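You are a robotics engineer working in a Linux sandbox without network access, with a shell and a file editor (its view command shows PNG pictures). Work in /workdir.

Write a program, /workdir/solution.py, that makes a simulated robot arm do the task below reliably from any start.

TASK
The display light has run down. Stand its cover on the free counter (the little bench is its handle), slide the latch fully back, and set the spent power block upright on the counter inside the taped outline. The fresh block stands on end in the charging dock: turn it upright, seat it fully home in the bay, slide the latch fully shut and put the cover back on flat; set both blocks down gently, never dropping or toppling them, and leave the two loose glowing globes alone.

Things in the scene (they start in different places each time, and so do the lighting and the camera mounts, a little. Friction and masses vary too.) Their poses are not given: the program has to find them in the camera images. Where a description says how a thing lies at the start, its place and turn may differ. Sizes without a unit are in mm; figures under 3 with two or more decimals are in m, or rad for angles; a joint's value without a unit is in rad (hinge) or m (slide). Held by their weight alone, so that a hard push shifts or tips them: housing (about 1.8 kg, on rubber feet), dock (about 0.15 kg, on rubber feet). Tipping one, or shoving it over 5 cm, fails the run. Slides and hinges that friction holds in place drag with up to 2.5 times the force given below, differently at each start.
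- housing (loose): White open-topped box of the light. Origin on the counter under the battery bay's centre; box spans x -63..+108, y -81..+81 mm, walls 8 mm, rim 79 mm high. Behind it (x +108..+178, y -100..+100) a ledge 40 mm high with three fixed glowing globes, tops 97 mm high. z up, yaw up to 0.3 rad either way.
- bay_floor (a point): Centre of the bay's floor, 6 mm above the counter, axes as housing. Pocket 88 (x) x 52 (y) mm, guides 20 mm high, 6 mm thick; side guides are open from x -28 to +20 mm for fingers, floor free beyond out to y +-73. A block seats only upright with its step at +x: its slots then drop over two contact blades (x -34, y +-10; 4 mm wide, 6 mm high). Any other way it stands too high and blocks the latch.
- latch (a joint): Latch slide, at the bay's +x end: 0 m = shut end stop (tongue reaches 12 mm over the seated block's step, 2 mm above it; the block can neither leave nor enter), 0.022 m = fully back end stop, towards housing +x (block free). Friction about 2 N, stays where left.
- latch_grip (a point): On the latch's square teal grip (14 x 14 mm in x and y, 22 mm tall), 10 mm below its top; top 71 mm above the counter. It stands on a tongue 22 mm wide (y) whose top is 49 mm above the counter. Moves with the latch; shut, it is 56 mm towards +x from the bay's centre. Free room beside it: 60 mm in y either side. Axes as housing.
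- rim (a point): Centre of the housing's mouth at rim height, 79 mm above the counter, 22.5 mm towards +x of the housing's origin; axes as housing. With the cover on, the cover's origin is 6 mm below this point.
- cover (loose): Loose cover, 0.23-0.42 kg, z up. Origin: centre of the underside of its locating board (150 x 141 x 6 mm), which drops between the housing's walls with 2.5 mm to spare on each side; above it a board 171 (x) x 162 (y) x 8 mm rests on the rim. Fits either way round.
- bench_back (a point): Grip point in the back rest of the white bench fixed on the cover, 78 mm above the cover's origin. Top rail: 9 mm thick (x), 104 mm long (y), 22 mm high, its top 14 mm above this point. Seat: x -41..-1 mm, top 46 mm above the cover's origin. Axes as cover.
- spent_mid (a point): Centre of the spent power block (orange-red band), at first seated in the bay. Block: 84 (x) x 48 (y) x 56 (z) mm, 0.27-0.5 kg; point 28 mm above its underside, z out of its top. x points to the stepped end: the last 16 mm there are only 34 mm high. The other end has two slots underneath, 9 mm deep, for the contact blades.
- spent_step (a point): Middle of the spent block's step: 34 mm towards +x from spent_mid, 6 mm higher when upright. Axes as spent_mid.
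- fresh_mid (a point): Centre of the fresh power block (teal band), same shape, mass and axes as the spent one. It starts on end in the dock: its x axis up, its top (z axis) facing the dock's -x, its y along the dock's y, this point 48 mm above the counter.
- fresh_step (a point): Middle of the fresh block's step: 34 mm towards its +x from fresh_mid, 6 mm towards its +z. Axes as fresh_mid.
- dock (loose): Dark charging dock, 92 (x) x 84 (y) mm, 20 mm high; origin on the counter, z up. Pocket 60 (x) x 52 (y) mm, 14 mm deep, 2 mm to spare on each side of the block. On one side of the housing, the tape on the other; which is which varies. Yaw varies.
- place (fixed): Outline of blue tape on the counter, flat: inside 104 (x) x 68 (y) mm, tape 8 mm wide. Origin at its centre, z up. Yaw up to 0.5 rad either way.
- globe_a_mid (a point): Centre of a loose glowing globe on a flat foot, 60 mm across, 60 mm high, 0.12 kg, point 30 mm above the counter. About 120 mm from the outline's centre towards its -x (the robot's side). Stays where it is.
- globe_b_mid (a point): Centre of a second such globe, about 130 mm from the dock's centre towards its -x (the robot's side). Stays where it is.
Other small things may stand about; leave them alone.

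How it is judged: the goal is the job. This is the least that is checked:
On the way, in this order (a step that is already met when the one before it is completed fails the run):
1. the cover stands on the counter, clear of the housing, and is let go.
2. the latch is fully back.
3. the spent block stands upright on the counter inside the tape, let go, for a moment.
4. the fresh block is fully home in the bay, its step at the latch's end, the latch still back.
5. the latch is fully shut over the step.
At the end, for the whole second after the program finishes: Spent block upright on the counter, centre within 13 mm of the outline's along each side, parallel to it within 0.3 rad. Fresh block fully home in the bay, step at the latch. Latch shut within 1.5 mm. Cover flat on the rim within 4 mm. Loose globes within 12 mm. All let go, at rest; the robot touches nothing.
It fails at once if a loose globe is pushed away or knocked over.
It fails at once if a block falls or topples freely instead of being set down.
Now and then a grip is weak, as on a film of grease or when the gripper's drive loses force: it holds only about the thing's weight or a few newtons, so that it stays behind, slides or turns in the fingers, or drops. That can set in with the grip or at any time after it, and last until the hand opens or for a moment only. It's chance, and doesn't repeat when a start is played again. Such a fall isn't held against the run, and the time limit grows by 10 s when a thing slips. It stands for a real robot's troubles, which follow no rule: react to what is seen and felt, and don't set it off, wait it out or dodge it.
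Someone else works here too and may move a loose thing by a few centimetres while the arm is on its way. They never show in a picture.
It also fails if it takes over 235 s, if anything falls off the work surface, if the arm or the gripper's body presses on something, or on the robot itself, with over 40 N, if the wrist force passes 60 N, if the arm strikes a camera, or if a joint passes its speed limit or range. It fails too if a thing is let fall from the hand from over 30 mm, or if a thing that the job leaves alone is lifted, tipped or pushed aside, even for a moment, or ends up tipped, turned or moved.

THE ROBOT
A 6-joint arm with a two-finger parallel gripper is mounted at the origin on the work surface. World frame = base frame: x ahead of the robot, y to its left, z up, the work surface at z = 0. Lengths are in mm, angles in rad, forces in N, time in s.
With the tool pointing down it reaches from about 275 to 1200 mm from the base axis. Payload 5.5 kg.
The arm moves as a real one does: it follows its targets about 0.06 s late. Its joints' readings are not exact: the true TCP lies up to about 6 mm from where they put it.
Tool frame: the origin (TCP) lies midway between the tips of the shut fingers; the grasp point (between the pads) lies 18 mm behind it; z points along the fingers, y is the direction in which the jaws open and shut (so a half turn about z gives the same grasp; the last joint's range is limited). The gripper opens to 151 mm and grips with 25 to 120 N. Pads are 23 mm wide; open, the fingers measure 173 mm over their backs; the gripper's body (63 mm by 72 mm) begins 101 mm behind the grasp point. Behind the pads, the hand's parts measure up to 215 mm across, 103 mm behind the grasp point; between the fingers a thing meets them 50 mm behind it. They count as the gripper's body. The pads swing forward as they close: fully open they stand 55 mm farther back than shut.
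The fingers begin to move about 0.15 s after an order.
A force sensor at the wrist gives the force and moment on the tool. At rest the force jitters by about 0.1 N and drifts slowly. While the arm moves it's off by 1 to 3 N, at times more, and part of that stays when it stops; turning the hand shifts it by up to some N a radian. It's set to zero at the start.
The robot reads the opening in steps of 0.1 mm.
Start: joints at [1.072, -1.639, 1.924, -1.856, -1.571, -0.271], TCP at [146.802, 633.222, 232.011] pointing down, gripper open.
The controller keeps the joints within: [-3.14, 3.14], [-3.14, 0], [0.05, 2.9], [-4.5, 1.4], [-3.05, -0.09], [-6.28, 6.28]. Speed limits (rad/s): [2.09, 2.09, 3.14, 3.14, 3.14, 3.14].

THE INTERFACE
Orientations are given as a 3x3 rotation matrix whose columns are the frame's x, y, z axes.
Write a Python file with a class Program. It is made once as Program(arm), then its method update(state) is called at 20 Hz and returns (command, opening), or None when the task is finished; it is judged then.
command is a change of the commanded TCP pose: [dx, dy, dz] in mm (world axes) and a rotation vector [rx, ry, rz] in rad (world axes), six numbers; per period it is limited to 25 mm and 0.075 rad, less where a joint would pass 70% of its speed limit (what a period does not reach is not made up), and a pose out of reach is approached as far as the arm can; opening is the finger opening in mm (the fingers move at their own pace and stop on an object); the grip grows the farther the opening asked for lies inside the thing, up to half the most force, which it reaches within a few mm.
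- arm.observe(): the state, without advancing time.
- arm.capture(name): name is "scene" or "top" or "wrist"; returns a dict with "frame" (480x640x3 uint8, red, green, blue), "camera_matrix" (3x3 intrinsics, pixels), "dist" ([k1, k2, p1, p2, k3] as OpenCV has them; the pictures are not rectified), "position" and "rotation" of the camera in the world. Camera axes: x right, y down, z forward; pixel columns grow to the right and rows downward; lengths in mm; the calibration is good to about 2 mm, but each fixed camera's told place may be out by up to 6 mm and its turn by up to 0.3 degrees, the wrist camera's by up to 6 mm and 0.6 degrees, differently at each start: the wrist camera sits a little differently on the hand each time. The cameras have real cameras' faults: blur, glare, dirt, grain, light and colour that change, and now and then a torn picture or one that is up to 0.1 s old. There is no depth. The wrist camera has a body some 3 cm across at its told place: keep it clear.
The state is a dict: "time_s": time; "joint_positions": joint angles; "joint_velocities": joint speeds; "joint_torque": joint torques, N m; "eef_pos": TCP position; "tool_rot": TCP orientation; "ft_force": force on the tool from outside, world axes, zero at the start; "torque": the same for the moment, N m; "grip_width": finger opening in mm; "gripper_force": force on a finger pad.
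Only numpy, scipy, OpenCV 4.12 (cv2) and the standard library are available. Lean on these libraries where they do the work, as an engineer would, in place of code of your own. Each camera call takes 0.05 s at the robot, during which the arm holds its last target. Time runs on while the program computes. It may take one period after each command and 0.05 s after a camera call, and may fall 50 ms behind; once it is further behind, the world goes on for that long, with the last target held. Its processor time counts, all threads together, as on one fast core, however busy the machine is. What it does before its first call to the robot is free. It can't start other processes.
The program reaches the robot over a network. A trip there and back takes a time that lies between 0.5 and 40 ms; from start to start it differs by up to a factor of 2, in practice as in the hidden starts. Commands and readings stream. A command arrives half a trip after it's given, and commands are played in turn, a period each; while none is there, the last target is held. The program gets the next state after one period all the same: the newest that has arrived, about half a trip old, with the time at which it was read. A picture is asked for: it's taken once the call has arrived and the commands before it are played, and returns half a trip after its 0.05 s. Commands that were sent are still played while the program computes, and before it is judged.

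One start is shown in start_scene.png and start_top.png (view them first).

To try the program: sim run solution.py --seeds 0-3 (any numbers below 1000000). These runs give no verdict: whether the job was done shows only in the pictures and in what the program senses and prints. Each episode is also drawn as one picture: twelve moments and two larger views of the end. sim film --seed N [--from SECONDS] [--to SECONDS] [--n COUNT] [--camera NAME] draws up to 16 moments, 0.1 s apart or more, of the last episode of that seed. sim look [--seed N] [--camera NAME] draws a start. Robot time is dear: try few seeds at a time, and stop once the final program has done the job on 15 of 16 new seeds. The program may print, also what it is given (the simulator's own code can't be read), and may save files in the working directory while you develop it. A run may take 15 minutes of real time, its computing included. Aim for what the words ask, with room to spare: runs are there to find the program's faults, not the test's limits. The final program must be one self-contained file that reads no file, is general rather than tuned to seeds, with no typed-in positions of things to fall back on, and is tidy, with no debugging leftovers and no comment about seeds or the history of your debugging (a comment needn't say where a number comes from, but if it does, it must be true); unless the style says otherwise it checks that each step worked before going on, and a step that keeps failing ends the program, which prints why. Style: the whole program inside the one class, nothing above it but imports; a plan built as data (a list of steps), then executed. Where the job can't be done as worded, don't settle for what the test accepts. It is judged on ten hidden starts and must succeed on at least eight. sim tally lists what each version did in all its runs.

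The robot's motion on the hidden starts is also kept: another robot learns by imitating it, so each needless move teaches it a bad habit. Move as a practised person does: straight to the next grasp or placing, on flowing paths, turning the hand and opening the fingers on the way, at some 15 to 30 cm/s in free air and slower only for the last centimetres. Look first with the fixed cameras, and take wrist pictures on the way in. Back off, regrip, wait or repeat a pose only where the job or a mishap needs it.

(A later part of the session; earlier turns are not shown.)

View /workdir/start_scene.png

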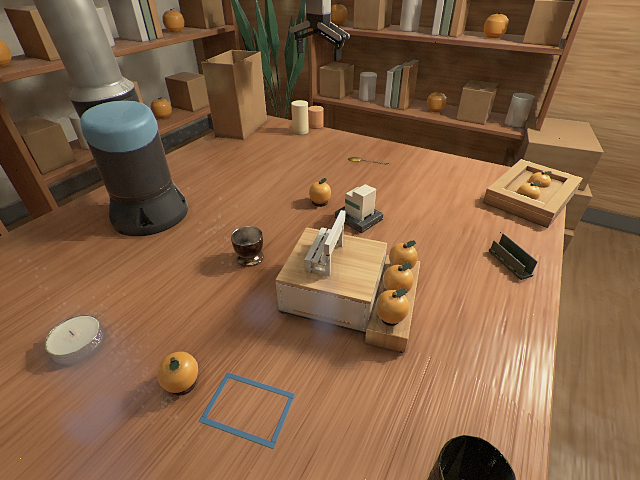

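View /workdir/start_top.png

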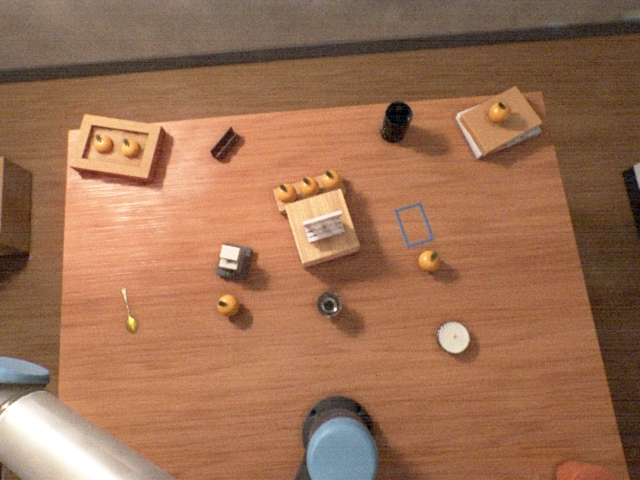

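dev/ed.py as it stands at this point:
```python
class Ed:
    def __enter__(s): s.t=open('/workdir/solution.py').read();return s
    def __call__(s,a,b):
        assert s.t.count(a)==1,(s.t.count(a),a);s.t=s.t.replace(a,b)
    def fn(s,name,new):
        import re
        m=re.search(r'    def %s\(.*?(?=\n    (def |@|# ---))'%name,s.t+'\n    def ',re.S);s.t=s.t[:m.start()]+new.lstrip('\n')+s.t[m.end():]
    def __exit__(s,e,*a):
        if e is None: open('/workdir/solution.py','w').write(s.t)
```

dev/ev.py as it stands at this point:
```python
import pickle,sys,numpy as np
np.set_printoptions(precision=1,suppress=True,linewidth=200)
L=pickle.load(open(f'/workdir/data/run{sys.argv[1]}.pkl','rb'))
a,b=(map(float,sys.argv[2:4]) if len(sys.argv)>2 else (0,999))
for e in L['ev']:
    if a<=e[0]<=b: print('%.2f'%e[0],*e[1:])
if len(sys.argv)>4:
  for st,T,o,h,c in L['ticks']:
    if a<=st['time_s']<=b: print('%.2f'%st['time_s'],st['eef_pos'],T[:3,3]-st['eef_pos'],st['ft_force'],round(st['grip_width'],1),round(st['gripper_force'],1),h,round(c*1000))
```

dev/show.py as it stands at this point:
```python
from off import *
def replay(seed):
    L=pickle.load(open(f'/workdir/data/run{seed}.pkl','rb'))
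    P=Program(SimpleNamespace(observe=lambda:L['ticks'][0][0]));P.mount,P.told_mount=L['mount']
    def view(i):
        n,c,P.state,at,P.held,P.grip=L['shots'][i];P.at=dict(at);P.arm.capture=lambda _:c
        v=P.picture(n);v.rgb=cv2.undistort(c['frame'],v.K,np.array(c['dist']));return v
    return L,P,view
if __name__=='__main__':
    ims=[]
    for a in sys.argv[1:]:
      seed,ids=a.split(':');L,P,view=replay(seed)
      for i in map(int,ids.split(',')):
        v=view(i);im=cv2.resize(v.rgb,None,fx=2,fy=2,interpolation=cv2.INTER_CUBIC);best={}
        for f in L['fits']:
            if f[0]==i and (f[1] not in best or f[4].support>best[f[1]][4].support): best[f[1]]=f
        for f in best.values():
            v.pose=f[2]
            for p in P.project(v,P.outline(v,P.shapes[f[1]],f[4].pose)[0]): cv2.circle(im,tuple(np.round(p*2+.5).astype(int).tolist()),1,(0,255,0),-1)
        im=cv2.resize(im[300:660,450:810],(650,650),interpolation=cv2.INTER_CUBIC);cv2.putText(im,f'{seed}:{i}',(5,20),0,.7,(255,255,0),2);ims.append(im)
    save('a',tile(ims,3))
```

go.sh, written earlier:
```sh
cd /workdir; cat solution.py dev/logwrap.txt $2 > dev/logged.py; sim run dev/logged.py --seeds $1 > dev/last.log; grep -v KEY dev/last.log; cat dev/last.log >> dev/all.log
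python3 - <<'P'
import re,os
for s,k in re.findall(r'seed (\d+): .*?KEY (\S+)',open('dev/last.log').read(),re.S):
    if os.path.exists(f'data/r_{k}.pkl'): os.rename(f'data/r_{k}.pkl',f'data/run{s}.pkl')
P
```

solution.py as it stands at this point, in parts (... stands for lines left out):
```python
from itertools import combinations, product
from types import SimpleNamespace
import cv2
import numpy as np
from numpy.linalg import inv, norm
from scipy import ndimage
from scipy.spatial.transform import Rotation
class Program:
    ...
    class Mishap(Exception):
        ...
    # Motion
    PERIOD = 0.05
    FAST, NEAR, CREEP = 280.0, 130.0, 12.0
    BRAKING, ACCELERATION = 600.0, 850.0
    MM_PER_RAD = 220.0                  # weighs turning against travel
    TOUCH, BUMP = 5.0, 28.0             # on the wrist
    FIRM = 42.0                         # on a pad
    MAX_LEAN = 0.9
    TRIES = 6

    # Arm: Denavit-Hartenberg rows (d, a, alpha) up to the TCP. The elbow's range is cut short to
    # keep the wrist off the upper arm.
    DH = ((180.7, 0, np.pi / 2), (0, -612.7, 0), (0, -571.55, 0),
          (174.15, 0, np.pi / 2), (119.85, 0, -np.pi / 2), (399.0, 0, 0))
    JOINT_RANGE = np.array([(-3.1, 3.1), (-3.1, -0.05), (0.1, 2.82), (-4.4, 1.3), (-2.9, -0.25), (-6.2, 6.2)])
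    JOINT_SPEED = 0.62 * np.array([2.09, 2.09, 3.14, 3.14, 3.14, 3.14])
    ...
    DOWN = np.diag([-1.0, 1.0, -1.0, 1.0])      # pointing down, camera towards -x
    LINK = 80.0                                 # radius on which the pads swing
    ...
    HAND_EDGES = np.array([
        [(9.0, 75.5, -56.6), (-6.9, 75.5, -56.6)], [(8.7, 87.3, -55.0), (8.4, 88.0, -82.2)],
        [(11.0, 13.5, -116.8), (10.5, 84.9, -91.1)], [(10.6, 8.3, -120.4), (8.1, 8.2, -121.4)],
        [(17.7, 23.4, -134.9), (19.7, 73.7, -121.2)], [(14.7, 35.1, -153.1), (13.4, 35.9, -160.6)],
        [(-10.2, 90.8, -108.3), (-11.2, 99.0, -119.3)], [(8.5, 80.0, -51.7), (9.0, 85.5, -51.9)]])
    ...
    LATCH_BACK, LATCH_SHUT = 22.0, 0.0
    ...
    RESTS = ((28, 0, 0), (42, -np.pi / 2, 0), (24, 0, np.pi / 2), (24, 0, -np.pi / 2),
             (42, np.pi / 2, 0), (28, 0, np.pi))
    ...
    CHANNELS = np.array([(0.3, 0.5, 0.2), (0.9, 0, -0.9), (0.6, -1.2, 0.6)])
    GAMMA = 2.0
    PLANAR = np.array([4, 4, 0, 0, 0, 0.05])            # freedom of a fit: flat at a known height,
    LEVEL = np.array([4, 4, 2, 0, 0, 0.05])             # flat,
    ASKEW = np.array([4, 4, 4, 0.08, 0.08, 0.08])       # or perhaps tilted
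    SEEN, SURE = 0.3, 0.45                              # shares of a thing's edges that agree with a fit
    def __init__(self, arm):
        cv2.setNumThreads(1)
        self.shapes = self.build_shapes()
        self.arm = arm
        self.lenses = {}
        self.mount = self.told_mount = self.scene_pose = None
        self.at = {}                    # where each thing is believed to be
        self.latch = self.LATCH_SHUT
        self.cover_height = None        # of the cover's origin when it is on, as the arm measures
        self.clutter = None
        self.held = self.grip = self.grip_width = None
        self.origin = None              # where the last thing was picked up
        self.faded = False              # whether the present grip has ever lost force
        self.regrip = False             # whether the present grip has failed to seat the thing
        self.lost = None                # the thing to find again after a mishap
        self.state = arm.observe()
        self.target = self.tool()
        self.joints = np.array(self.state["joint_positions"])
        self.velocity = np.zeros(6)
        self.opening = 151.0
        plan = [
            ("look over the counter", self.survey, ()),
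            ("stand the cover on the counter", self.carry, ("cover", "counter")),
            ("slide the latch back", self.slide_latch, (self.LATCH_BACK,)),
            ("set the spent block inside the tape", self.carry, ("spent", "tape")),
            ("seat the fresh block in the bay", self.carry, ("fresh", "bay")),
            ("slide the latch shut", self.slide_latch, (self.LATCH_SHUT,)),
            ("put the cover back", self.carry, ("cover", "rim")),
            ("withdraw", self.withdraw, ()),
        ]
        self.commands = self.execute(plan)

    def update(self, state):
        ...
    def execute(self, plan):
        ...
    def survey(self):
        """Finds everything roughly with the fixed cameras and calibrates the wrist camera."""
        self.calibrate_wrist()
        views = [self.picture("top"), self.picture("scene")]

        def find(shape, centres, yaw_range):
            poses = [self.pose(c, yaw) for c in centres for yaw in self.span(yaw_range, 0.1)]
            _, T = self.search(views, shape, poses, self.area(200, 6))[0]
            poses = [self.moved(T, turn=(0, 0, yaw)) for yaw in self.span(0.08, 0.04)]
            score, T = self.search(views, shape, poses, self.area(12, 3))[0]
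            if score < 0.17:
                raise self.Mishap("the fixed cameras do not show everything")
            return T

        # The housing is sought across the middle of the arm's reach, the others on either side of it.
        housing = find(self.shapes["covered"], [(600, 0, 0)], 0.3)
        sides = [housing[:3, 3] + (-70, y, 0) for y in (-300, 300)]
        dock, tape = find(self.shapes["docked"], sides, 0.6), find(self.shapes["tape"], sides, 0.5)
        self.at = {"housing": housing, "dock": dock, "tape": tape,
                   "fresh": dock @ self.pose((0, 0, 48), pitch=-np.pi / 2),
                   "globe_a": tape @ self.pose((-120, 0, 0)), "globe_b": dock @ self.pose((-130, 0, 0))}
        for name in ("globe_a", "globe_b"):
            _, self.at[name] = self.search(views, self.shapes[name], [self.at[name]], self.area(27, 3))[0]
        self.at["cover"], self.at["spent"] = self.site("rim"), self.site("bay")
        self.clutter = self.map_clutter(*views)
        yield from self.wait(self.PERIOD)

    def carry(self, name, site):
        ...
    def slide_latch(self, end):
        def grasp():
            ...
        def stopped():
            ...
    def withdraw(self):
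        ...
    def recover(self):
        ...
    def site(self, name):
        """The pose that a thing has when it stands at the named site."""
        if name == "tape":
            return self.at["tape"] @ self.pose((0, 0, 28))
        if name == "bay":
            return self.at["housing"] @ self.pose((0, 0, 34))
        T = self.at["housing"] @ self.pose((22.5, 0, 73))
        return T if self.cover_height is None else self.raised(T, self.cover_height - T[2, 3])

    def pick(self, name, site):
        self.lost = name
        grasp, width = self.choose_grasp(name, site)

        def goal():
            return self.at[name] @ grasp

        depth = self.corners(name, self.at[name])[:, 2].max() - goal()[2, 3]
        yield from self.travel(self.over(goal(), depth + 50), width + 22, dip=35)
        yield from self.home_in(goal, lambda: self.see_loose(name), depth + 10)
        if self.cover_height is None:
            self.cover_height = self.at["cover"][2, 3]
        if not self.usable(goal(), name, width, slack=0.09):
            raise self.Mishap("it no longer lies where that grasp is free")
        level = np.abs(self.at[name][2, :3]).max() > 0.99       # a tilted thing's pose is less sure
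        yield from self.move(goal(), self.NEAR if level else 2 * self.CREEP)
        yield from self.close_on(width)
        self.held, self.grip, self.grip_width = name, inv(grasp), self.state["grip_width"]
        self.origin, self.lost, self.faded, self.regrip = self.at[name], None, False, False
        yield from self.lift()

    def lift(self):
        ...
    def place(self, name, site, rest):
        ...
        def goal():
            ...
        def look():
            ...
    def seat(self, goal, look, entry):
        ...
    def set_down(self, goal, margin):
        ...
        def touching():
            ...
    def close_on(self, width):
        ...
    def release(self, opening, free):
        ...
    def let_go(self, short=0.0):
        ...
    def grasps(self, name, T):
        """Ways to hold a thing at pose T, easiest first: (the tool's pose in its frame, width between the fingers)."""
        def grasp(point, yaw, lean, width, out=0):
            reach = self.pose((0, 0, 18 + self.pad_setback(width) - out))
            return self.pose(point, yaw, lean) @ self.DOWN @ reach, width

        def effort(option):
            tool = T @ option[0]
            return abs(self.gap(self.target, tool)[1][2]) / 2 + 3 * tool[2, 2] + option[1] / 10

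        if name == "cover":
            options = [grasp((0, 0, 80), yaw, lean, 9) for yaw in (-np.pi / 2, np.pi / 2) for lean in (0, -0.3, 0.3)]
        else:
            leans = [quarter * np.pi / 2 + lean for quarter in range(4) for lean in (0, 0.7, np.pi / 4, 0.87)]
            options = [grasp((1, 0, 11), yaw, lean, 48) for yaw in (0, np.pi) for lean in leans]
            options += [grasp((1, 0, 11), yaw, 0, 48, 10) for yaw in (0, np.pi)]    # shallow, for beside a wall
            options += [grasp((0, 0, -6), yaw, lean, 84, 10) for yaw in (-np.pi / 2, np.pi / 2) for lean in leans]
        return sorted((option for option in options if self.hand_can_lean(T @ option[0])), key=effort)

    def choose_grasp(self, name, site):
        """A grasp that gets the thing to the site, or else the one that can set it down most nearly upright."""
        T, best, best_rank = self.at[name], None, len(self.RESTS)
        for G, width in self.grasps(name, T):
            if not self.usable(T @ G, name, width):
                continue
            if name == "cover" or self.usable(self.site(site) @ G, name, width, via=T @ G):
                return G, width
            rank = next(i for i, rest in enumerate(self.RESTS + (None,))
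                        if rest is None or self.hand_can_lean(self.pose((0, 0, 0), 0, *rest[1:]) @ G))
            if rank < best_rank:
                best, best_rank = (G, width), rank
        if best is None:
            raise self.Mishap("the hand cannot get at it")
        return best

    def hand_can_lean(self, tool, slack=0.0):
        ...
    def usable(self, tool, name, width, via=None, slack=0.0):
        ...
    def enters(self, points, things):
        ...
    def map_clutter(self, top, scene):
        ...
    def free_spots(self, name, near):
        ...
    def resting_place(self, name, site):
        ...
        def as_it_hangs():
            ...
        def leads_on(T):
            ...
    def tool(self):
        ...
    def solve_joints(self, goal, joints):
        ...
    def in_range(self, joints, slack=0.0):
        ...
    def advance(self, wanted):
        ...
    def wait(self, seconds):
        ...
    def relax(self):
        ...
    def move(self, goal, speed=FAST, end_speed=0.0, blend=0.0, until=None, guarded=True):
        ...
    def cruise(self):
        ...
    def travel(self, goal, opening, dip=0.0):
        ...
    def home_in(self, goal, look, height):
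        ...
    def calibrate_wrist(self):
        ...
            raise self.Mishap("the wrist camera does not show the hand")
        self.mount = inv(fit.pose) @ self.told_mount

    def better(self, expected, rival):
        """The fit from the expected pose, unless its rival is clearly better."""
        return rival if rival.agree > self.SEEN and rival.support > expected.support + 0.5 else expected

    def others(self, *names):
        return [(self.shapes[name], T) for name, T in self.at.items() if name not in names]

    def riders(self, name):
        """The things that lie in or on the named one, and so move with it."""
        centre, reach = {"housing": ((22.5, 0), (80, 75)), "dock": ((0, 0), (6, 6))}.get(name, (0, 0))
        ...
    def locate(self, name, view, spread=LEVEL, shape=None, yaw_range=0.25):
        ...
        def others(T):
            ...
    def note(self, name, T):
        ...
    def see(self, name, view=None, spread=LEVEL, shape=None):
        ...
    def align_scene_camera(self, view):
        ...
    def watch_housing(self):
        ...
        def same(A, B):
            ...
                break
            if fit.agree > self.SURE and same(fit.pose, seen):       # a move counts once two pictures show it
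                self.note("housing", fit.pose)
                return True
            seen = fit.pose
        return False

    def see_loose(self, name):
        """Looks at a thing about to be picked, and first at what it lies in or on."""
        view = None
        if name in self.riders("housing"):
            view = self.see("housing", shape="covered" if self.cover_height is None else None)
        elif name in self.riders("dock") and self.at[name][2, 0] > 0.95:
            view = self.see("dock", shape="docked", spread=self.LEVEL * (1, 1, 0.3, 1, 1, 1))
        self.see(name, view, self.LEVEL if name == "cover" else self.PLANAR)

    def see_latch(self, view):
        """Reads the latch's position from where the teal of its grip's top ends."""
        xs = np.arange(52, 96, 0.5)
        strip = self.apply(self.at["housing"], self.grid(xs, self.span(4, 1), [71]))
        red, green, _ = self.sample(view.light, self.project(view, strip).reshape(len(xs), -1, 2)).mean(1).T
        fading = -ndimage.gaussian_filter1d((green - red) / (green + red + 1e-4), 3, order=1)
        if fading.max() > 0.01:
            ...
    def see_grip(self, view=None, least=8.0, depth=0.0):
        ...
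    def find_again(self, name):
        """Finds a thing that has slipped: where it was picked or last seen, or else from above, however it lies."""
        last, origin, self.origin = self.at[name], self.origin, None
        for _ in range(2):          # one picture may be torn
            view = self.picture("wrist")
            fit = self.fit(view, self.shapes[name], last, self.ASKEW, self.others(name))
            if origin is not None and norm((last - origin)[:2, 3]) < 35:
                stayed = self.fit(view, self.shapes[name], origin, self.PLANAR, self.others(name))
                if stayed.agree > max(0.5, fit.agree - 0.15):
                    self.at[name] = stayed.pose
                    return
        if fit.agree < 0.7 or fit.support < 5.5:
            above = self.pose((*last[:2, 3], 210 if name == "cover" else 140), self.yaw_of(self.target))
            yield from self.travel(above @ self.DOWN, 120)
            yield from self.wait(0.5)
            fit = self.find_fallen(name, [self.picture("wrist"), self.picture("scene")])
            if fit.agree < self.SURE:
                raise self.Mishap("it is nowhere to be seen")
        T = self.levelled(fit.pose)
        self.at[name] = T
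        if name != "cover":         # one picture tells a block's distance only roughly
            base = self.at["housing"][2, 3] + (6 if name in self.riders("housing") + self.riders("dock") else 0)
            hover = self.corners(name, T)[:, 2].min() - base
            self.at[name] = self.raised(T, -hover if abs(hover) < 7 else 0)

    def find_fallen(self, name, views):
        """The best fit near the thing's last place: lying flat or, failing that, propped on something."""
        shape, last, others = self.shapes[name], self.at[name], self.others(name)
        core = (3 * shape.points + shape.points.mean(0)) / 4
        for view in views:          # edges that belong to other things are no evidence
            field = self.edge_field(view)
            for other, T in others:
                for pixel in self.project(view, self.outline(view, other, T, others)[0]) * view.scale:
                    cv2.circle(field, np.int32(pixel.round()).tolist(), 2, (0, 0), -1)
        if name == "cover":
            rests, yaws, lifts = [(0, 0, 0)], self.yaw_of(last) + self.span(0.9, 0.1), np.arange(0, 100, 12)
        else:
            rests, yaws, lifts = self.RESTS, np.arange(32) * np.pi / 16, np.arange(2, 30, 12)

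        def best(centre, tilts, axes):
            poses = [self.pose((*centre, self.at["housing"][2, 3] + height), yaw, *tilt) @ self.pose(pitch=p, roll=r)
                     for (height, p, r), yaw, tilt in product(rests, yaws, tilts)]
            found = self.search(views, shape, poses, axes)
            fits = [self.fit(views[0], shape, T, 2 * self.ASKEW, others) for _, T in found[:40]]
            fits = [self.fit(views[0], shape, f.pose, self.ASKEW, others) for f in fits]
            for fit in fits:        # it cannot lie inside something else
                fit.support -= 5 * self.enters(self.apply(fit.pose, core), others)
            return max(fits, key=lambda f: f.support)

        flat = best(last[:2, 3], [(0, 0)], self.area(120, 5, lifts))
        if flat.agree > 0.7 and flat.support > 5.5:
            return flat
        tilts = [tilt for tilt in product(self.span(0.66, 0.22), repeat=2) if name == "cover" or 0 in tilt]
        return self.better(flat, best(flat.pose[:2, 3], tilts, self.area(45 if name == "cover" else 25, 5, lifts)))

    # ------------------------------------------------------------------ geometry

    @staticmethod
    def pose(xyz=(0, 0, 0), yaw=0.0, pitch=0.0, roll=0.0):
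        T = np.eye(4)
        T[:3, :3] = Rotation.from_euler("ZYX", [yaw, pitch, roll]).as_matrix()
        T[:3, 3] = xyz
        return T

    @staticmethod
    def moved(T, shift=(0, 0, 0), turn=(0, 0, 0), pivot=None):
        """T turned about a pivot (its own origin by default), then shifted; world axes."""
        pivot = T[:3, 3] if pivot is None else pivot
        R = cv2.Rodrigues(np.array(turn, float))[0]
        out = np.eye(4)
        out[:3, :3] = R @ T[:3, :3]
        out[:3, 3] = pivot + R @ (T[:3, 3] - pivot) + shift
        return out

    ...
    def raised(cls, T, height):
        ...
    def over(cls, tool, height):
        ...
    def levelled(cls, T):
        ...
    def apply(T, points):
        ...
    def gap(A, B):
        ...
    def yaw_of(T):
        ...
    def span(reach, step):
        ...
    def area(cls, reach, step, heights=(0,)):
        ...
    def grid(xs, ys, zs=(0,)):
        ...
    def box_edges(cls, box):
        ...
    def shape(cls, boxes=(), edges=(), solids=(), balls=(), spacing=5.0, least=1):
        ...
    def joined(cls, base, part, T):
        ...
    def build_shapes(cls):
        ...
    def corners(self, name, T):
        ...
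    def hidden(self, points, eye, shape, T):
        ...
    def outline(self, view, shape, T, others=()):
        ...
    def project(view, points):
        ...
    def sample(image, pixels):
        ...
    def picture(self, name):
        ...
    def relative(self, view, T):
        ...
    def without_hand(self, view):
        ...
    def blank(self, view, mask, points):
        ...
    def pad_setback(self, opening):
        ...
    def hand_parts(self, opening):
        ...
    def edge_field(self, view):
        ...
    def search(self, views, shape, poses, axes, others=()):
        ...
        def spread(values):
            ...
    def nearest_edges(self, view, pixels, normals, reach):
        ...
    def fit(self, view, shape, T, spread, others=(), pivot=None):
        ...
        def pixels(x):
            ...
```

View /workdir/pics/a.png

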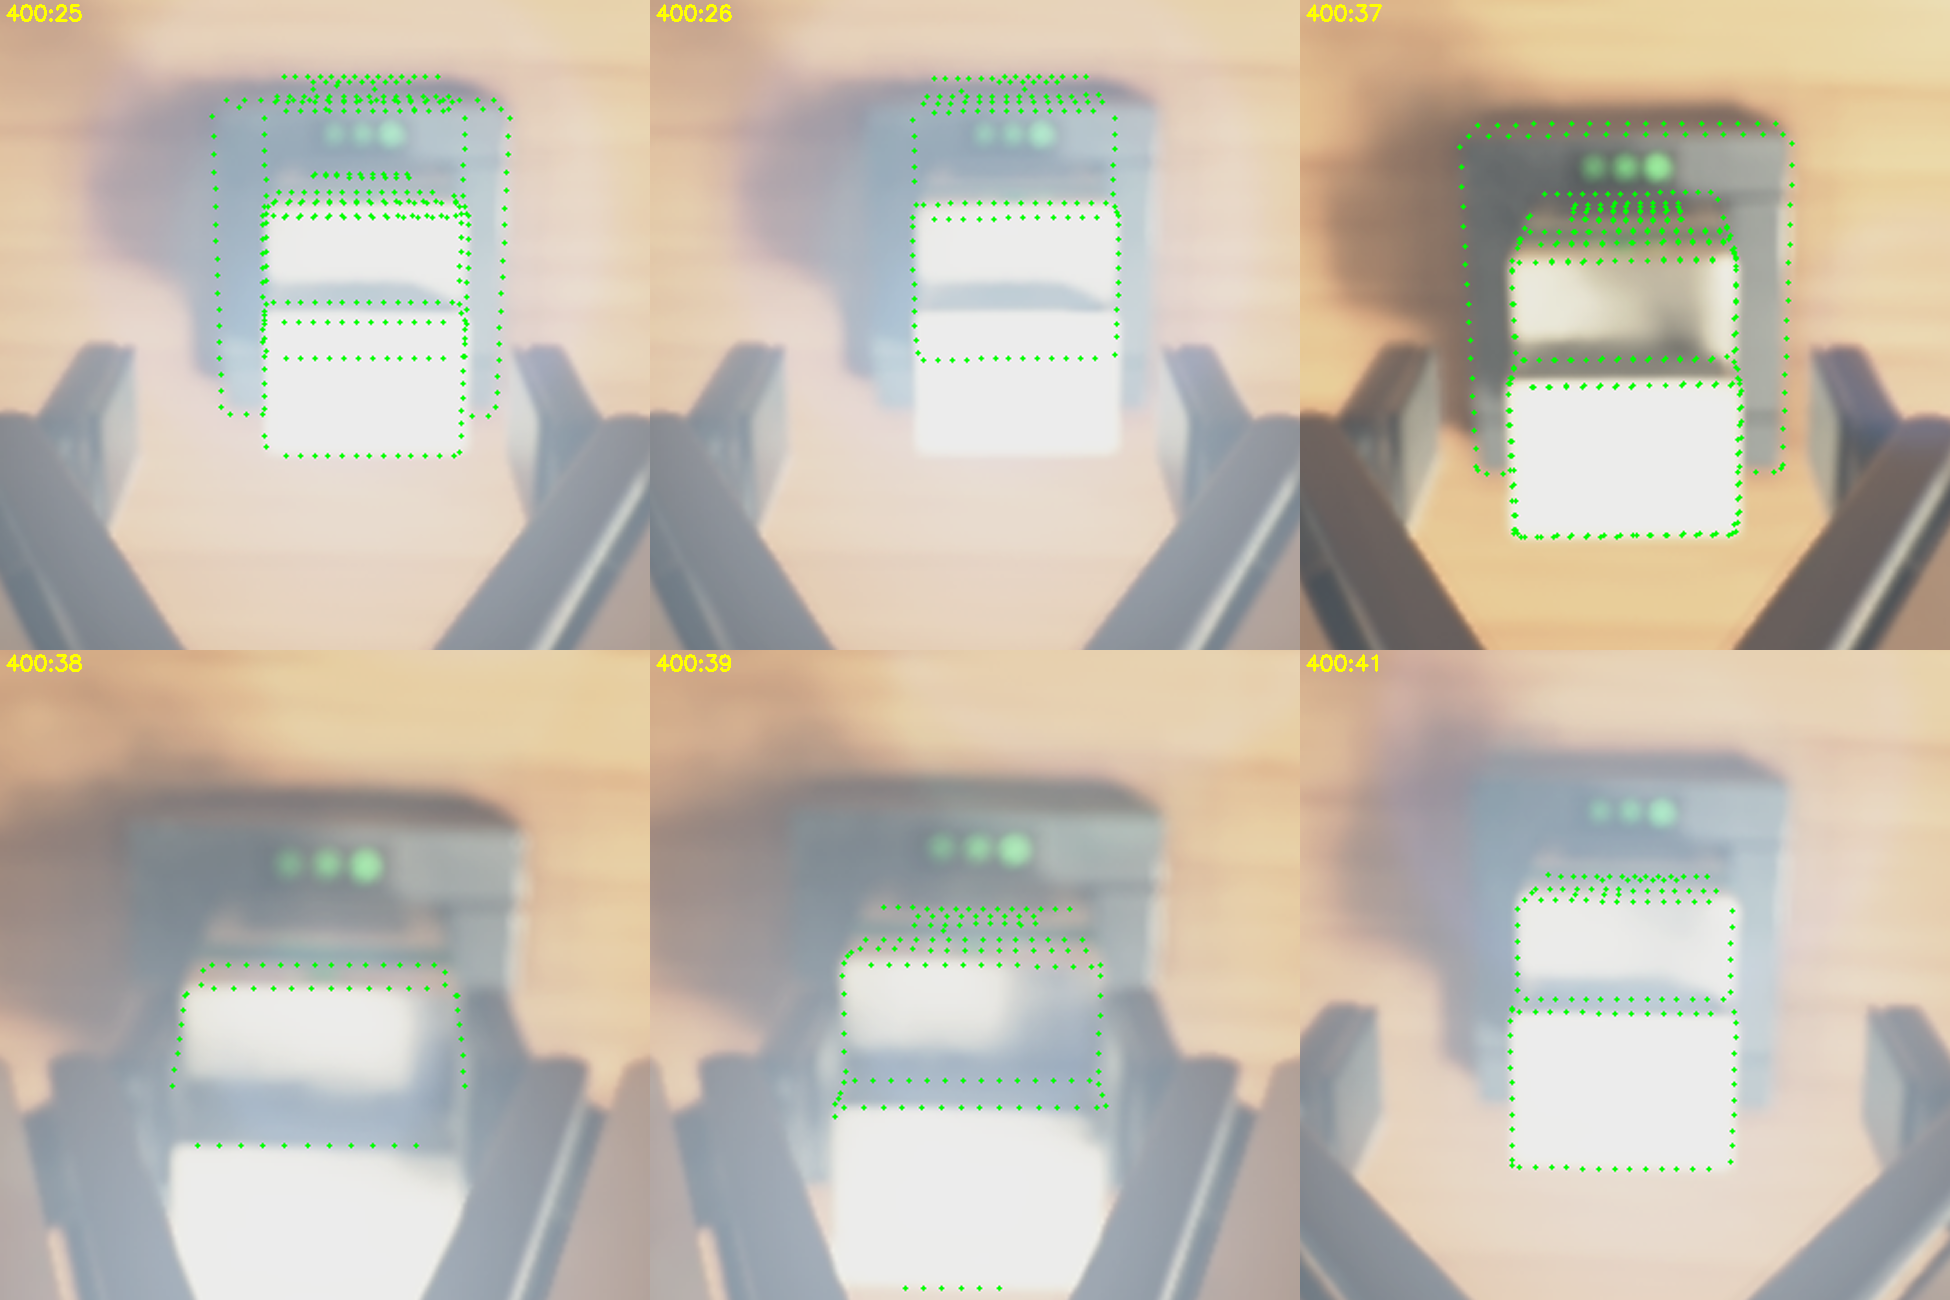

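```bash
cd /workdir/dev && python3 - <<'E'
from ed import Ed
with Ed() as e:
    e('for lean in (0, 0.7, np.pi / 4, 0.87)]','for lean in self.LEANS]')
    e('''    MAX_LEAN = 0.9
''','''    MAX_LEAN = 0.9                      # of the hand from plumb
    LEANS = (0, 0.7, np.pi / 4, 0.87, 1.07, 1.25)       # of the hand from a block's face normal
''')
    e('''T, best, best_rank = self.at[name], None, len(self.RESTS)
''','''T, indirect = self.at[name], []
''')
    e('''            if rank < best_rank:
                best, best_rank = (G, width), rank
        if best is None:
            raise self.Mishap("the hand cannot get at it")
        return best
''','''            indirect.append(((rank, width, round(G[2, 2], 2)), (G, width)))     # best with the marked top in view
        if not indirect:
            raise self.Mishap("the hand cannot get at it")
        return min(indirect, key=lambda option: option[0])[1]
''')
    e('''spread=self.LEVEL * (1, 1, 0.3, 1, 1, 1))
''','''spread=self.LEVEL * (1, 1, 0.3, 1, 1, 1))
            self.at[name] = self.fit(view, self.shapes[name], self.at[name], self.PLANAR / 2).pose
            return
''')
    e('max(0.5, fit.agree - 0.15)','max(self.SURE, fit.agree - 0.15)')
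E
sed -i 's/range(30)/range(12)/;s/round(tc,2)/round(float(np.arccos(-G[2,2])),2)/' plan.py; python3 plan.py | grep -v dock;  sh go.sh 400 dev/inj5.txt; python3 ev.py 400 20 48 | cut -c1-140 | grep -v scene
```

```text
    0 [([630.0, -270.0], 0.0, 155, 0.05, 1.07)]
    0 [([615.0, 410.0], 0.0, 235, 0.05, 1.07)]
    7 [([630.0, 410.0], 0.0, 208, 0.05, 1.07)]
    7 [([645.0, -255.0], 0.0, 152, 0.05, 1.07)]
    0 [([570.0, 450.0], 0.0, 233, 0.05, 1.07)]
    7 [([480.0, 400.0], 0.0, 160, 0.06, 1.07)]
76 192
seed 400: ran (83.74 s, 9.31 s of it while the program computed)
  peaks (forces smoothed over 0.04 s; joint_speed as a share of its limit): {'wrist_N': 26.1, 'joint_speed': 0.53}
  printed:
    25.4 s, seat the fresh block in the bay: it slid in the fingers and was put back
    AGAIN fresh [0.67, 0.43, 0.64, 0.42, 0.61, 0.77]
    37.2 s, seat the fresh block in the bay: it slid in the fingers and was put back
    AGAIN fresh [0.56, 0.37, 0.63, 0.37, 0.64, 0.73]
    49.9 s, seat the fresh block in the bay: it slid in the fingers and was put back
    AGAIN fresh [0.53, 0.38, 0.52, 0.46]
    62.8 s, seat the fresh block in the bay: it slid in the fingers and was put back
    AGAIN fresh [0.53, 0.5]
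    Done after 82.3 s.
seed 400 drawn, picture: /workdir/pics/film_81_400.png
1 run
20.59 see dock #23 [429.6 246.7   5.1] d [-1.4 -2.3 -0.1] [0.  0.  1.5] [0.48, 0.46, 0.47, 0.47, 0.48, 0.49, 0.28, 0.47, 0.28, 0.49] v 139
21.00 see dock #24 [429.1 246.7   4.9] d [-0.4  0.1 -0.2] [ 0.   0.  -1.2] [0.46, 0.46, 0.46, 0.46, 0.43, 0.45, 0.28, 0.31, 0.28, 0.47] v 80
22.16 CLOSED 46.782 61 [-3.1 -1.3  6.3]
22.61 grip fresh #25 [ 4.1 -0.   0.7] [-0.   2.7 -0. ] [0.28, 0.36, 0.43, 0.39, 0.37]
22.93 grip fresh #26 [-6.  -0.  -3.5] [  0.  -83.2   0. ] [0.34, 0.41, 0.43, 0.64, 0.33]
24.49 relax [428.7 246.7  25.1] [-2.5 -0.   6.1]
24.54 SET -9.9 [-8.2 -1.1 12.7]
32.62 see dock #32 [429.8 246.9   4.8] d [ 0.6  0.1 -0.1] [0.  0.  0.3] [0.46, 0.46, 0.43, 0.45, 0.44, 0.45, 0.34, 0.26, 0.28, 0.46] v 136
33.02 see dock #33 [429.2 246.9   4.6] d [-0.5  0.  -0.2] [ 0.   0.  -0.3] [0.48, 0.48, 0.5, 0.5, 0.48, 0.48, 0.43, 0.36, 0.27, 0.5] v 83
34.19 CLOSED 46.669 61 [-2.9 -1.4  5.2]
34.44 grip fresh #34 [ 5.4 -0.  11.8] [-0.  -1.7  0. ] [0.53, 0.7, 0.48, 0.7, 0.57]
34.76 grip fresh #35 [ 0.  0. -0.] [0. 0. 0.] [0.71, 0.69, 0.66, 0.61, 0.69]
36.42 relax [429.5 247.3  45.7] [-8.5 -2.1 10. ]
36.48 SET 0.2 [-8.8 -2.1 12.7]
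44.21 see dock #42 [429.5 247.1   4.5] d [ 0.3  0.2 -0.1] [0.  0.  0.1] [0.42, 0.42, 0.42, 0.42, 0.4, 0.4, 0.28, 0.27, 0.27, 0.43, 0.41, 0.4
44.68 see dock #43 [429.  247.1   4.4] d [-0.5 -0.  -0.1] [ 0.   0.  -0.3] [0.47, 0.47, 0.45, 0.44, 0.43, 0.46, 0.33, 0.32, 0.27, 0.48] v 83
```

```bash
cd /workdir/dev && python3 show.py 400:24,25,26,28,34,35; python3 ev.py 400 44 75 | cut -c1-140 | grep -v scene
```

View /workdir/pics/a.png

```text
44.21 see dock #42 [429.5 247.1   4.5] d [ 0.3  0.2 -0.1] [0.  0.  0.1] [0.42, 0.42, 0.42, 0.42, 0.4, 0.4, 0.28, 0.27, 0.27, 0.43, 0.41, 0.4
44.68 see dock #43 [429.  247.1   4.4] d [-0.5 -0.  -0.1] [ 0.   0.  -0.3] [0.47, 0.47, 0.45, 0.44, 0.43, 0.46, 0.33, 0.32, 0.27, 0.48] v 83
48.55 CLOSED 46.782 61 [-2.7 -2.   7.3]
49.00 grip fresh #44 [-1.3  0.   9.3] [  0.  -61.9   0. ] [0.32, 0.42, 0.66, 0.32, 0.32]
49.31 grip fresh #45 [20.6 -0.2 25.6] [ 0.  78.7 -0. ] [0.37, 0.37, 0.46, 0.41, 0.37]
50.95 see dock #49 [429.4 248.1   4.3] d [ 0.4  1.  -0.1] [0.  0.  0.2] [0.46, 0.46, 0.44, 0.44, 0.45, 0.39, 0.28, 0.35, 0.27, 0.46] v 160
51.52 see dock #51 [429.4 248.1   4.1] d [ 0.  -0.  -0.1] [0. 0. 0.] [0.43, 0.43, 0.43, 0.42, 0.41, 0.35, 0.42, 0.28, 0.34, 0.43, 0.46, 0.46
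55.39 CLOSED 46.782 61 [-2.6 -1.8  6.9]
55.64 grip fresh #52 [0.3 0.1 0. ] [-0. -0.  0.] [0.49, 0.42, 0.53, 0.68, 0.48]
56.75 grip fresh #53 [ 2.8 -0.1  7.3] [ 0. 16. -0.] [0.54, 0.73, 0.71, 0.71, 0.54]
57.11 grip fresh #54 [ 0.1 -0.1  0. ] [ 0. -0. -0.] [0.72, 0.75, 0.73, 0.66, 0.76]
57.72 grip fresh #55 [-0.  -0.1  0. ] [ 0.  0. -0.] [0.72, 0.73, 0.57, 0.47, 0.73]
58.63 relax [533.3 390.   32.4] [-2.  -0.5  2.8]
58.68 SET -2.7 [-1.9 -0.5  5.3]
59.48 see fresh #56 [534.  389.3  45. ] d [-1.1 -0.7 -2.1] [ 0.4 -4.7 -1. ] [0.59, 0.54, 0.6] v 130
59.85 see fresh #57 [532.9 390.6  47.1] d [-2.2  0.5 -0. ] [0.  0.  2.2] [0.5, 0.55, 0.54, 0.56, 0.53, 0.47, 0.51, 0.47, 0.41, 0.53] v 154
60.32 see fresh #58 [530.8 390.2  47.1] d [-2.2 -0.3  0. ] [-0.  -0.  -0.8] [0.6, 0.6, 0.61] v 79
61.48 CLOSED 46.669 63 [-0.7 -0.1  2.9]
61.93 grip fresh #59 [ 3.9  0.  15.2] [ 0.  -9.1  0. ] [0.5, 0.38, 0.5, 0.52, 0.53]
62.24 grip fresh #60 [15.8 -0.  10.8] [-0.   1.7  0. ] [0.19, 0.61, 0.49, 0.55, 0.29]
63.77 see fresh #63 [531.  390.1  47.1] d [0.2 0.  0. ] [-0.  -0.  -0.9] [0.54, 0.54, 0.54, 0.54, 0.54, 0.44, 0.46, 0.51, 0.45, 0.52] v 157
64.34 see fresh #64 [530.7 390.3  47.1] d [-0.3  0.2  0. ] [0. 0. 0.] [0.59, 0.59, 0.58] v 75
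65.51 CLOSED 46.669 63 [-0.5 -0.4  2.7]
65.76 grip fresh #65 [-0.1  0.   0. ] [ 0. -0.  0.] [0.56, 0.6, 0.47, 0.56, 0.57]
67.78 grip fresh #66 [0.1 0.2 0.4] [0. 0. 0.] [0.93, 0.91, 0.78, 0.64, 0.91]
67.78 see housing #66 [557.1 -26.2   5. ] d [-0.   0.3 -0.3] [ 0.   0.  -0.2] [0.78, 0.78, 0.8] v 181
68.33 grip fresh #67 [-0.   0.1  0. ] [0. 0. 0.] [0.87, 0.86, 0.79, 0.86, 0.86]
68.33 see housing #67 [556.7 -26.5   4.1] d [-0.4 -0.3 -0.8] [0. 0. 0.] [0.68, 0.68, 0.67] v 76
69.04 relax [541.4 -25.7  55.2] [-1.8  0.7  4. ]
69.09 SET 19.8 [-1.9  0.7  7.9]
69.24 grip fresh #68 [-0.4  0.1 -0.8] [ 0. -0.  0.] [0.38, 0.74, 0.67, 0.52, 0.4]
69.24 see housing #68 [555.9 -26.5   3.6] d [-0.8 -0.  -0.5] [0.  0.  0.1] [0.7, 0.7, 0.7] v 33
71.05 relax [540.  -25.8  40.1] [3.2 0.3 6.1]
71.10 SET 5.3 [3.8 1.  9.6]
71.65 see fresh #69 [556.9 -27.2  36.2] d [ 0.7 -0.6 -1.2] [-0.5  1.9  0. ] [0.89, 0.89, 0.89] v 130
72.57 see housing #70 [556.8 -26.2   5.1] d [0.9 0.3 1.5] [0. 0. 0.] [0.54, 0.54, 0.57, 0.57, 0.59, 0.26, 0.17, 0.11, 0.15, 0.48] v 152
72.73 see housing #71 [556.7 -26.2   5.2] d [-0.1  0.   0. ] [0. 0. 0.] [0.56, 0.56, 0.56] v 114
72.73 latch 22.0
73.55 CLOSED 9.379 61 [-6.9 -1.1 12.4]
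74.25 relax [612.  -30.6  59.9] [11.  -2.7 -3.6]
74.72 see housing #73 [555.9 -26.2   4.9] d [-0.8 -0.  -0.3] [ 0.   0.  -0.1] [0.64, 0.64, 0.57] v 128
74.72 latch 0.0
```

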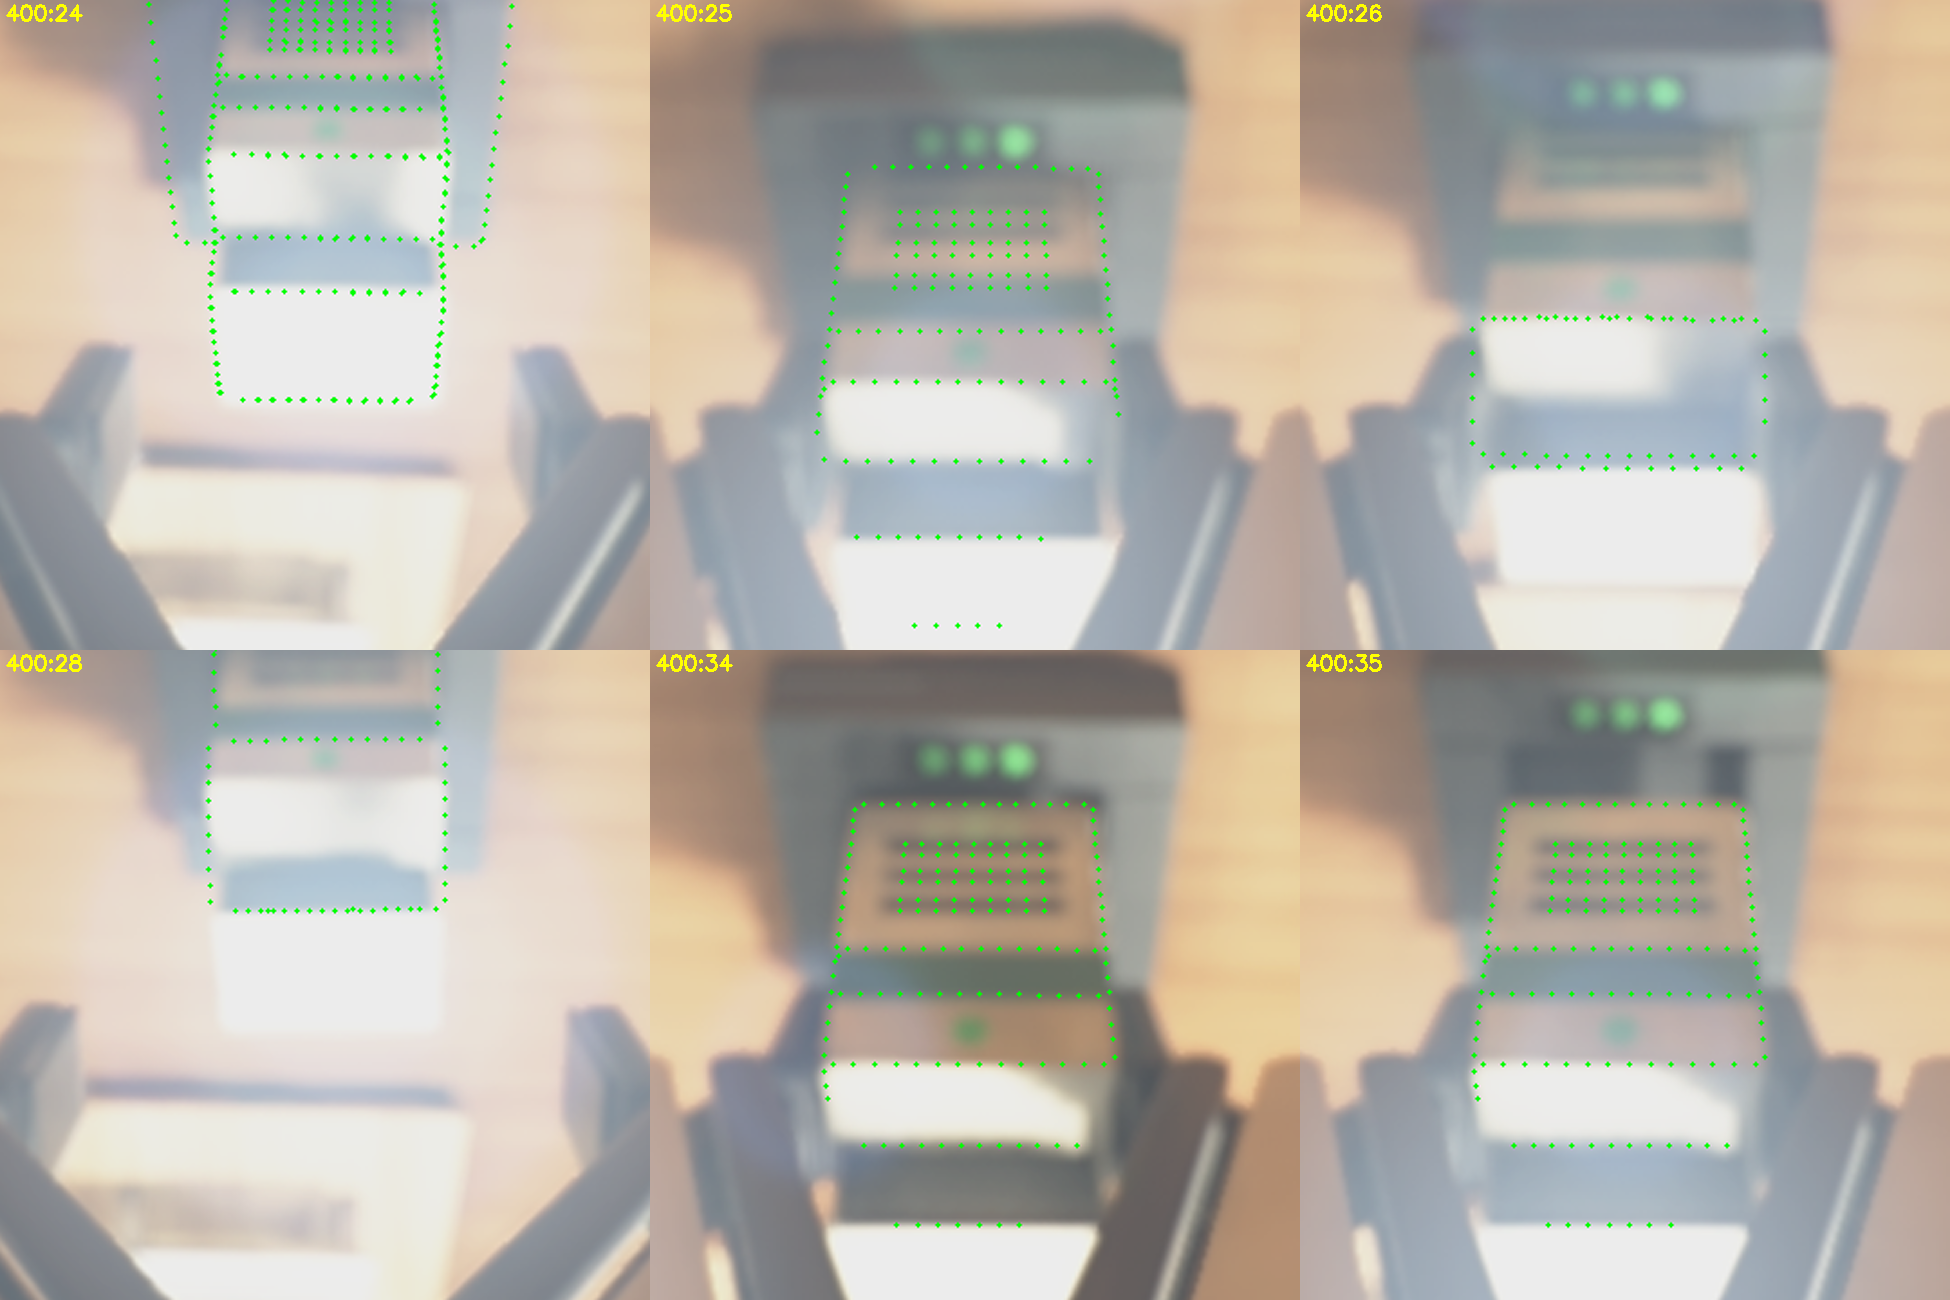

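```bash
cd /workdir/dev && python3 - <<'E'
from ed import Ed
with Ed() as e:
    e.fn('see_loose','''    def see_loose(self, name):
        """Looks at a thing about to be picked, and first at what it lies in or on; returns the picture."""
        if name in self.riders("dock") and self.at[name][2, 0] > 0.95:
            view = self.see("dock", shape="docked", spread=self.LEVEL * (1, 1, 0.3, 1, 1, 1))
            self.at[name] = self.fit(view, self.shapes[name], self.site("dock"), self.PLANAR / 2).pose
            return view
        view = None
        if name in self.riders("housing"):
            view = self.see("housing", shape="covered" if self.cover_height is None else None)
        return self.see(name, view, self.LEVEL if name == "cover" else self.PLANAR)
''')
    e('''                   "fresh": dock @ self.pose((0, 0, 48), pitch=-np.pi / 2),
''','')
    e('''        self.at["cover"], self.at["spent"] = self.site("rim"), self.site("bay")
''','''        self.at.update(cover=self.site("rim"), spent=self.site("bay"), fresh=self.site("dock"))
''')
    e('''        if name == "bay":
''','''        if name == "dock":
            return self.at["dock"] @ self.pose((0, 0, 48), pitch=-np.pi / 2)
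        if name == "bay":
''')
    e('''        yield from self.home_in(goal, lambda: self.see_loose(name), depth + 10)
''','''        view = yield from self.home_in(goal, lambda: self.see_loose(name), depth + 10)
''')
    e('''        self.origin, self.lost, self.faded, self.regrip = self.at[name], None, False, False
''','''        self.origin = self.fit(view, self.shapes[name], self.at[name], self.PLANAR, self.others(name))
        self.lost, self.faded, self.regrip = None, False, False
''')
    e('# where the last thing was picked up','# the fit of the last thing picked, as it lay')
    e('''            if origin is not None and norm((last - origin)[:2, 3]) < 35:
                stayed = self.fit(view, self.shapes[name], origin, self.PLANAR, self.others(name))
                if stayed.agree > max(self.SURE, fit.agree - 0.15):
                    self.at[name] = stayed.pose
                    return
        if fit.agree < 0.7 or fit.support < 5.5:
''','''            if origin and norm((last - origin.pose)[:2, 3]) < 45:
                stayed = self.fit(view, self.shapes[name], origin.pose, self.PLANAR, self.others(name))
                if stayed.agree > 0.75 * max(origin.agree, fit.agree * self.convincing(fit)):
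                    self.at[name] = stayed.pose
                    return
            if self.convincing(fit):
                break
        else:
''')
    e('if flat.agree > 0.7 and flat.support > 5.5:','if self.convincing(flat):')
    e('''    def others(self''','''    @staticmethod
    def convincing(fit):
        return fit.agree > 0.7 and fit.support > 5.5

    def others(self''')
E
sed -i "s/n=len(s.L\['fits'\]);/n=len(s.L['fits']);print('orig',s.origin and s.origin.agree);/" inj5.txt;  sh go.sh 400 dev/inj5.txt; python3 ev.py 400 20 55 | cut -c1-140 | grep -v scene
```

```text
seed 400: ran (56.13 s, 0.53 s of it while the program computed)
  peaks (forces smoothed over 0.04 s; joint_speed as a share of its limit): {'wrist_N': 26.3, 'joint_speed': 0.53}
  printed:
    25.4 s, seat the fresh block in the bay: it slid in the fingers and was put back
    orig 0.40604415404581023
    AGAIN fresh [0.65, 0.42]
    35.5 s, seat the fresh block in the bay: it slid in the fingers and was put back
    orig 0.6234728012135449
    AGAIN fresh [0.57, 0.51]
    Done after 54.6 s.
seed 400 drawn, picture: /workdir/pics/film_82_400.png
1 run
20.52 see dock #22 [429.4 246.6   5.1] d [-1.6 -2.4 -0.2] [0.  0.  0.9] [0.44, 0.44, 0.44, 0.43, 0.48, 0.43, 0.23, 0.21, 0.36, 0.46, 0.44, 0
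21.00 see dock #23 [429.1 246.8   4.9] d [-0.3  0.1 -0.1] [ 0.   0.  -0.8] [0.47, 0.47, 0.46, 0.46, 0.43, 0.44, 0.31, 0.3, 0.33, 0.47] v 80
22.16 CLOSED 46.782 61 [-3.1 -1.3  6.4]
22.61 grip fresh #24 [ 4.1 -0.   0.6] [ 0.   2.7 -0. ] [0.28, 0.36, 0.43, 0.38, 0.37]
22.92 grip fresh #25 [-6.  -0.  -3.6] [  0.  -83.3   0. ] [0.35, 0.64, 0.4, 0.44, 0.34]
24.48 relax [428.7 246.7  25.1] [-2.7  0.   6.2]
24.53 SET -9.9 [-8.5 -1.2 12.9]
26.42 see dock #28 [429.6 247.    4.8] d [ 0.5  0.3 -0.1] [ 0.   0.  -0.1] [0.47, 0.47, 0.46, 0.48, 0.42, 0.45, 0.37, 0.4, 0.28, 0.47] v 153
26.98 see dock #29 [429.3 246.9   4.7] d [-0.3 -0.1 -0.1] [ 0.   0.  -0.5] [0.45, 0.45, 0.45, 0.46, 0.42, 0.42, 0.27, 0.44, 0.34, 0.47] v 75
28.14 CLOSED 46.782 61 [-3.4 -1.5  6.4]
28.39 grip fresh #30 [0.2 0.  0. ] [-0. -0.  0.] [0.62, 0.68, 0.45, 0.69, 0.65]
29.55 grip fresh #31 [ 0.3 -0.   0. ] [0. 0. 0.] [0.6, 0.74, 0.6, 0.54, 0.78]
30.21 grip fresh #32 [-1.5 -0.1  3.8] [ 0.  -1.9 -0. ] [0.59, 0.33, 0.53, 0.72, 0.69]
30.32 grip fresh #33 [ 0.  -0.1  0. ] [-0.  0. -0.] [0.71, 0.54, 0.71, 0.63, 0.72]
31.18 relax [531.1 389.9  29.9] [-1.6 -0.5  2.5]
31.23 SET -2.3 [-1.7 -0.4  4.5]
32.03 see fresh #34 [533.6 389.3  44.6] d [-1.4 -0.7 -2.5] [ 0.2 -3.7  0.7] [0.52, 0.52, 0.55, 0.54, 0.45, 0.57, 0.48, 0.57, 0.3, 0.57] v 13
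32.40 see fresh #35 [533.  390.6  47.1] d [-2.1  0.6  0. ] [0.  0.  3.6] [0.53, 0.53, 0.54, 0.46, 0.51, 0.51, 0.49, 0.41, 0.41, 0.49] v 155
32.87 see fresh #36 [530.4 390.7  47.1] d [-2.6  0.2  0. ] [0.  0.  1.4] [0.4, 0.54, 0.53, 0.55, 0.5, 0.52, 0.46, 0.41, 0.42, 0.53] v 82
32.98 see fresh #37 [530.3 389.9  47.1] d [-0.1 -0.8  0. ] [-0.  -0.  -2.2] [0.61, 0.61, 0.62] v 75
34.14 CLOSED 46.782 63 [-0.7  0.3  2.6]
34.59 grip fresh #38 [ 8.   0.  18.4] [ 0.  -9.7  0. ] [0.3, 0.42, 0.49, 0.42, 0.32]
34.90 grip fresh #39 [11.5 -0.1  9.6] [ 0.   3.4 -0. ] [0.46, 0.58, 0.44, 0.59, 0.46]
36.43 see fresh #42 [530.6 389.7  47.1] d [0.3 0.1 0. ] [-0.  -0.  -0.4] [0.54, 0.54, 0.53, 0.53, 0.45, 0.52, 0.46, 0.51, 0.42, 0.53] v 157
37.00 see fresh #43 [530.3 389.9  47.1] d [-0.2  0.2  0. ] [-0.  -0.  -0.1] [0.63, 0.63, 0.6] v 75
38.17 CLOSED 46.669 63 [-0.3 -0.2  3.1]
38.42 grip fresh #44 [-0.1  0.   0. ] [-0. -0. -0.] [0.56, 0.41, 0.58, 0.45, 0.55]
40.42 grip fresh #45 [0.1 0.2 0.4] [0. 0. 0.] [0.93, 0.91, 0.78, 0.81, 0.89]
40.42 see housing #45 [557.1 -26.2   4.9] d [ 0.1  0.3 -0.3] [0. 0. 0.] [0.84, 0.84, 0.83] v 180
40.98 grip fresh #46 [-0.   0.1 -0. ] [ 0. -0.  0.] [0.88, 0.86, 0.72, 0.83, 0.86]
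40.98 see housing #46 [556.7 -26.5   4.1] d [-0.3 -0.3 -0.8] [0. 0. 0.] [0.68, 0.68, 0.67] v 76
43.39 relax [541.4 -25.7  34.7] [-0.3  1.3  2.5]
43.44 SET -0.7 [0.1 1.8 9.6]
44.04 see fresh #47 [557.  -26.6  37.6] d [ 0.3 -0.1 -0.4] [-0.5  1.5 -0.7] [0.87, 0.87, 0.87] v 130
44.96 see housing #48 [556.8 -26.2   5.2] d [0.1 0.3 1.1] [0.  0.  0.2] [0.54, 0.54, 0.51, 0.4, 0.65, 0.17, 0.27, 0.19, 0.54, 0.54] v 152
45.12 see housing #49 [556.7 -26.2   5.2] d [-0.1  0.1  0. ] [0.  0.  0.1] [0.57, 0.57, 0.57] v 113
45.12 latch 22.0
45.94 CLOSED 9.266 61 [-7.4 -1.4 12.5]
46.64 relax [612.  -30.6  59.9] [10.9 -2.5 -3.3]
47.11 see housing #51 [555.9 -26.2   4.9] d [-0.8 -0.  -0.3] [ 0.   0.  -0.1] [0.66, 0.66, 0.58] v 128
47.11 latch 0.0
48.67 see cover #52 [674.7 210.9   6. ] d [-0.3  0.9  0.4] [ 0.   0.  -0.1] [0.69, 0.69, 0.71] v 188
49.08 see cover #53 [674.7 210.8   5.8] d [-0.  -0.1 -0.2] [-0. -0.  0.] [0.7, 0.7, 0.7] v 82
50.03 CLOSED 5.989 61 [-0.9 -0.6  6. ]
50.28 grip cover #54 [0.1 0.3 0. ] [0. 0. 0.] [0.78, 0.79, 0.82, 0.54, 0.79]
51.74 grip cover #55 [-0.4  0.   0. ] [ 0.  0. -0.] [0.63, 0.77, 0.77, 0.39, 0.77]
52.17 grip cover #57 [0.1 0.  0. ] [0. 0. 0.] [0.63, 0.78, 0.77, 0.59, 0.78]
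53.54 relax [577.8 -27.5 140.8] [-3.9  1.8  8.3]
53.59 SET -1.5 [-9.1  3.2 14.8]
54.19 see cover #59 [578.4 -27.5  78.1] d [ 0.2  0.3 -2.3] [ 0.6 -0.8  0. ] [0.83, 0.83, 0.83] v 130
```

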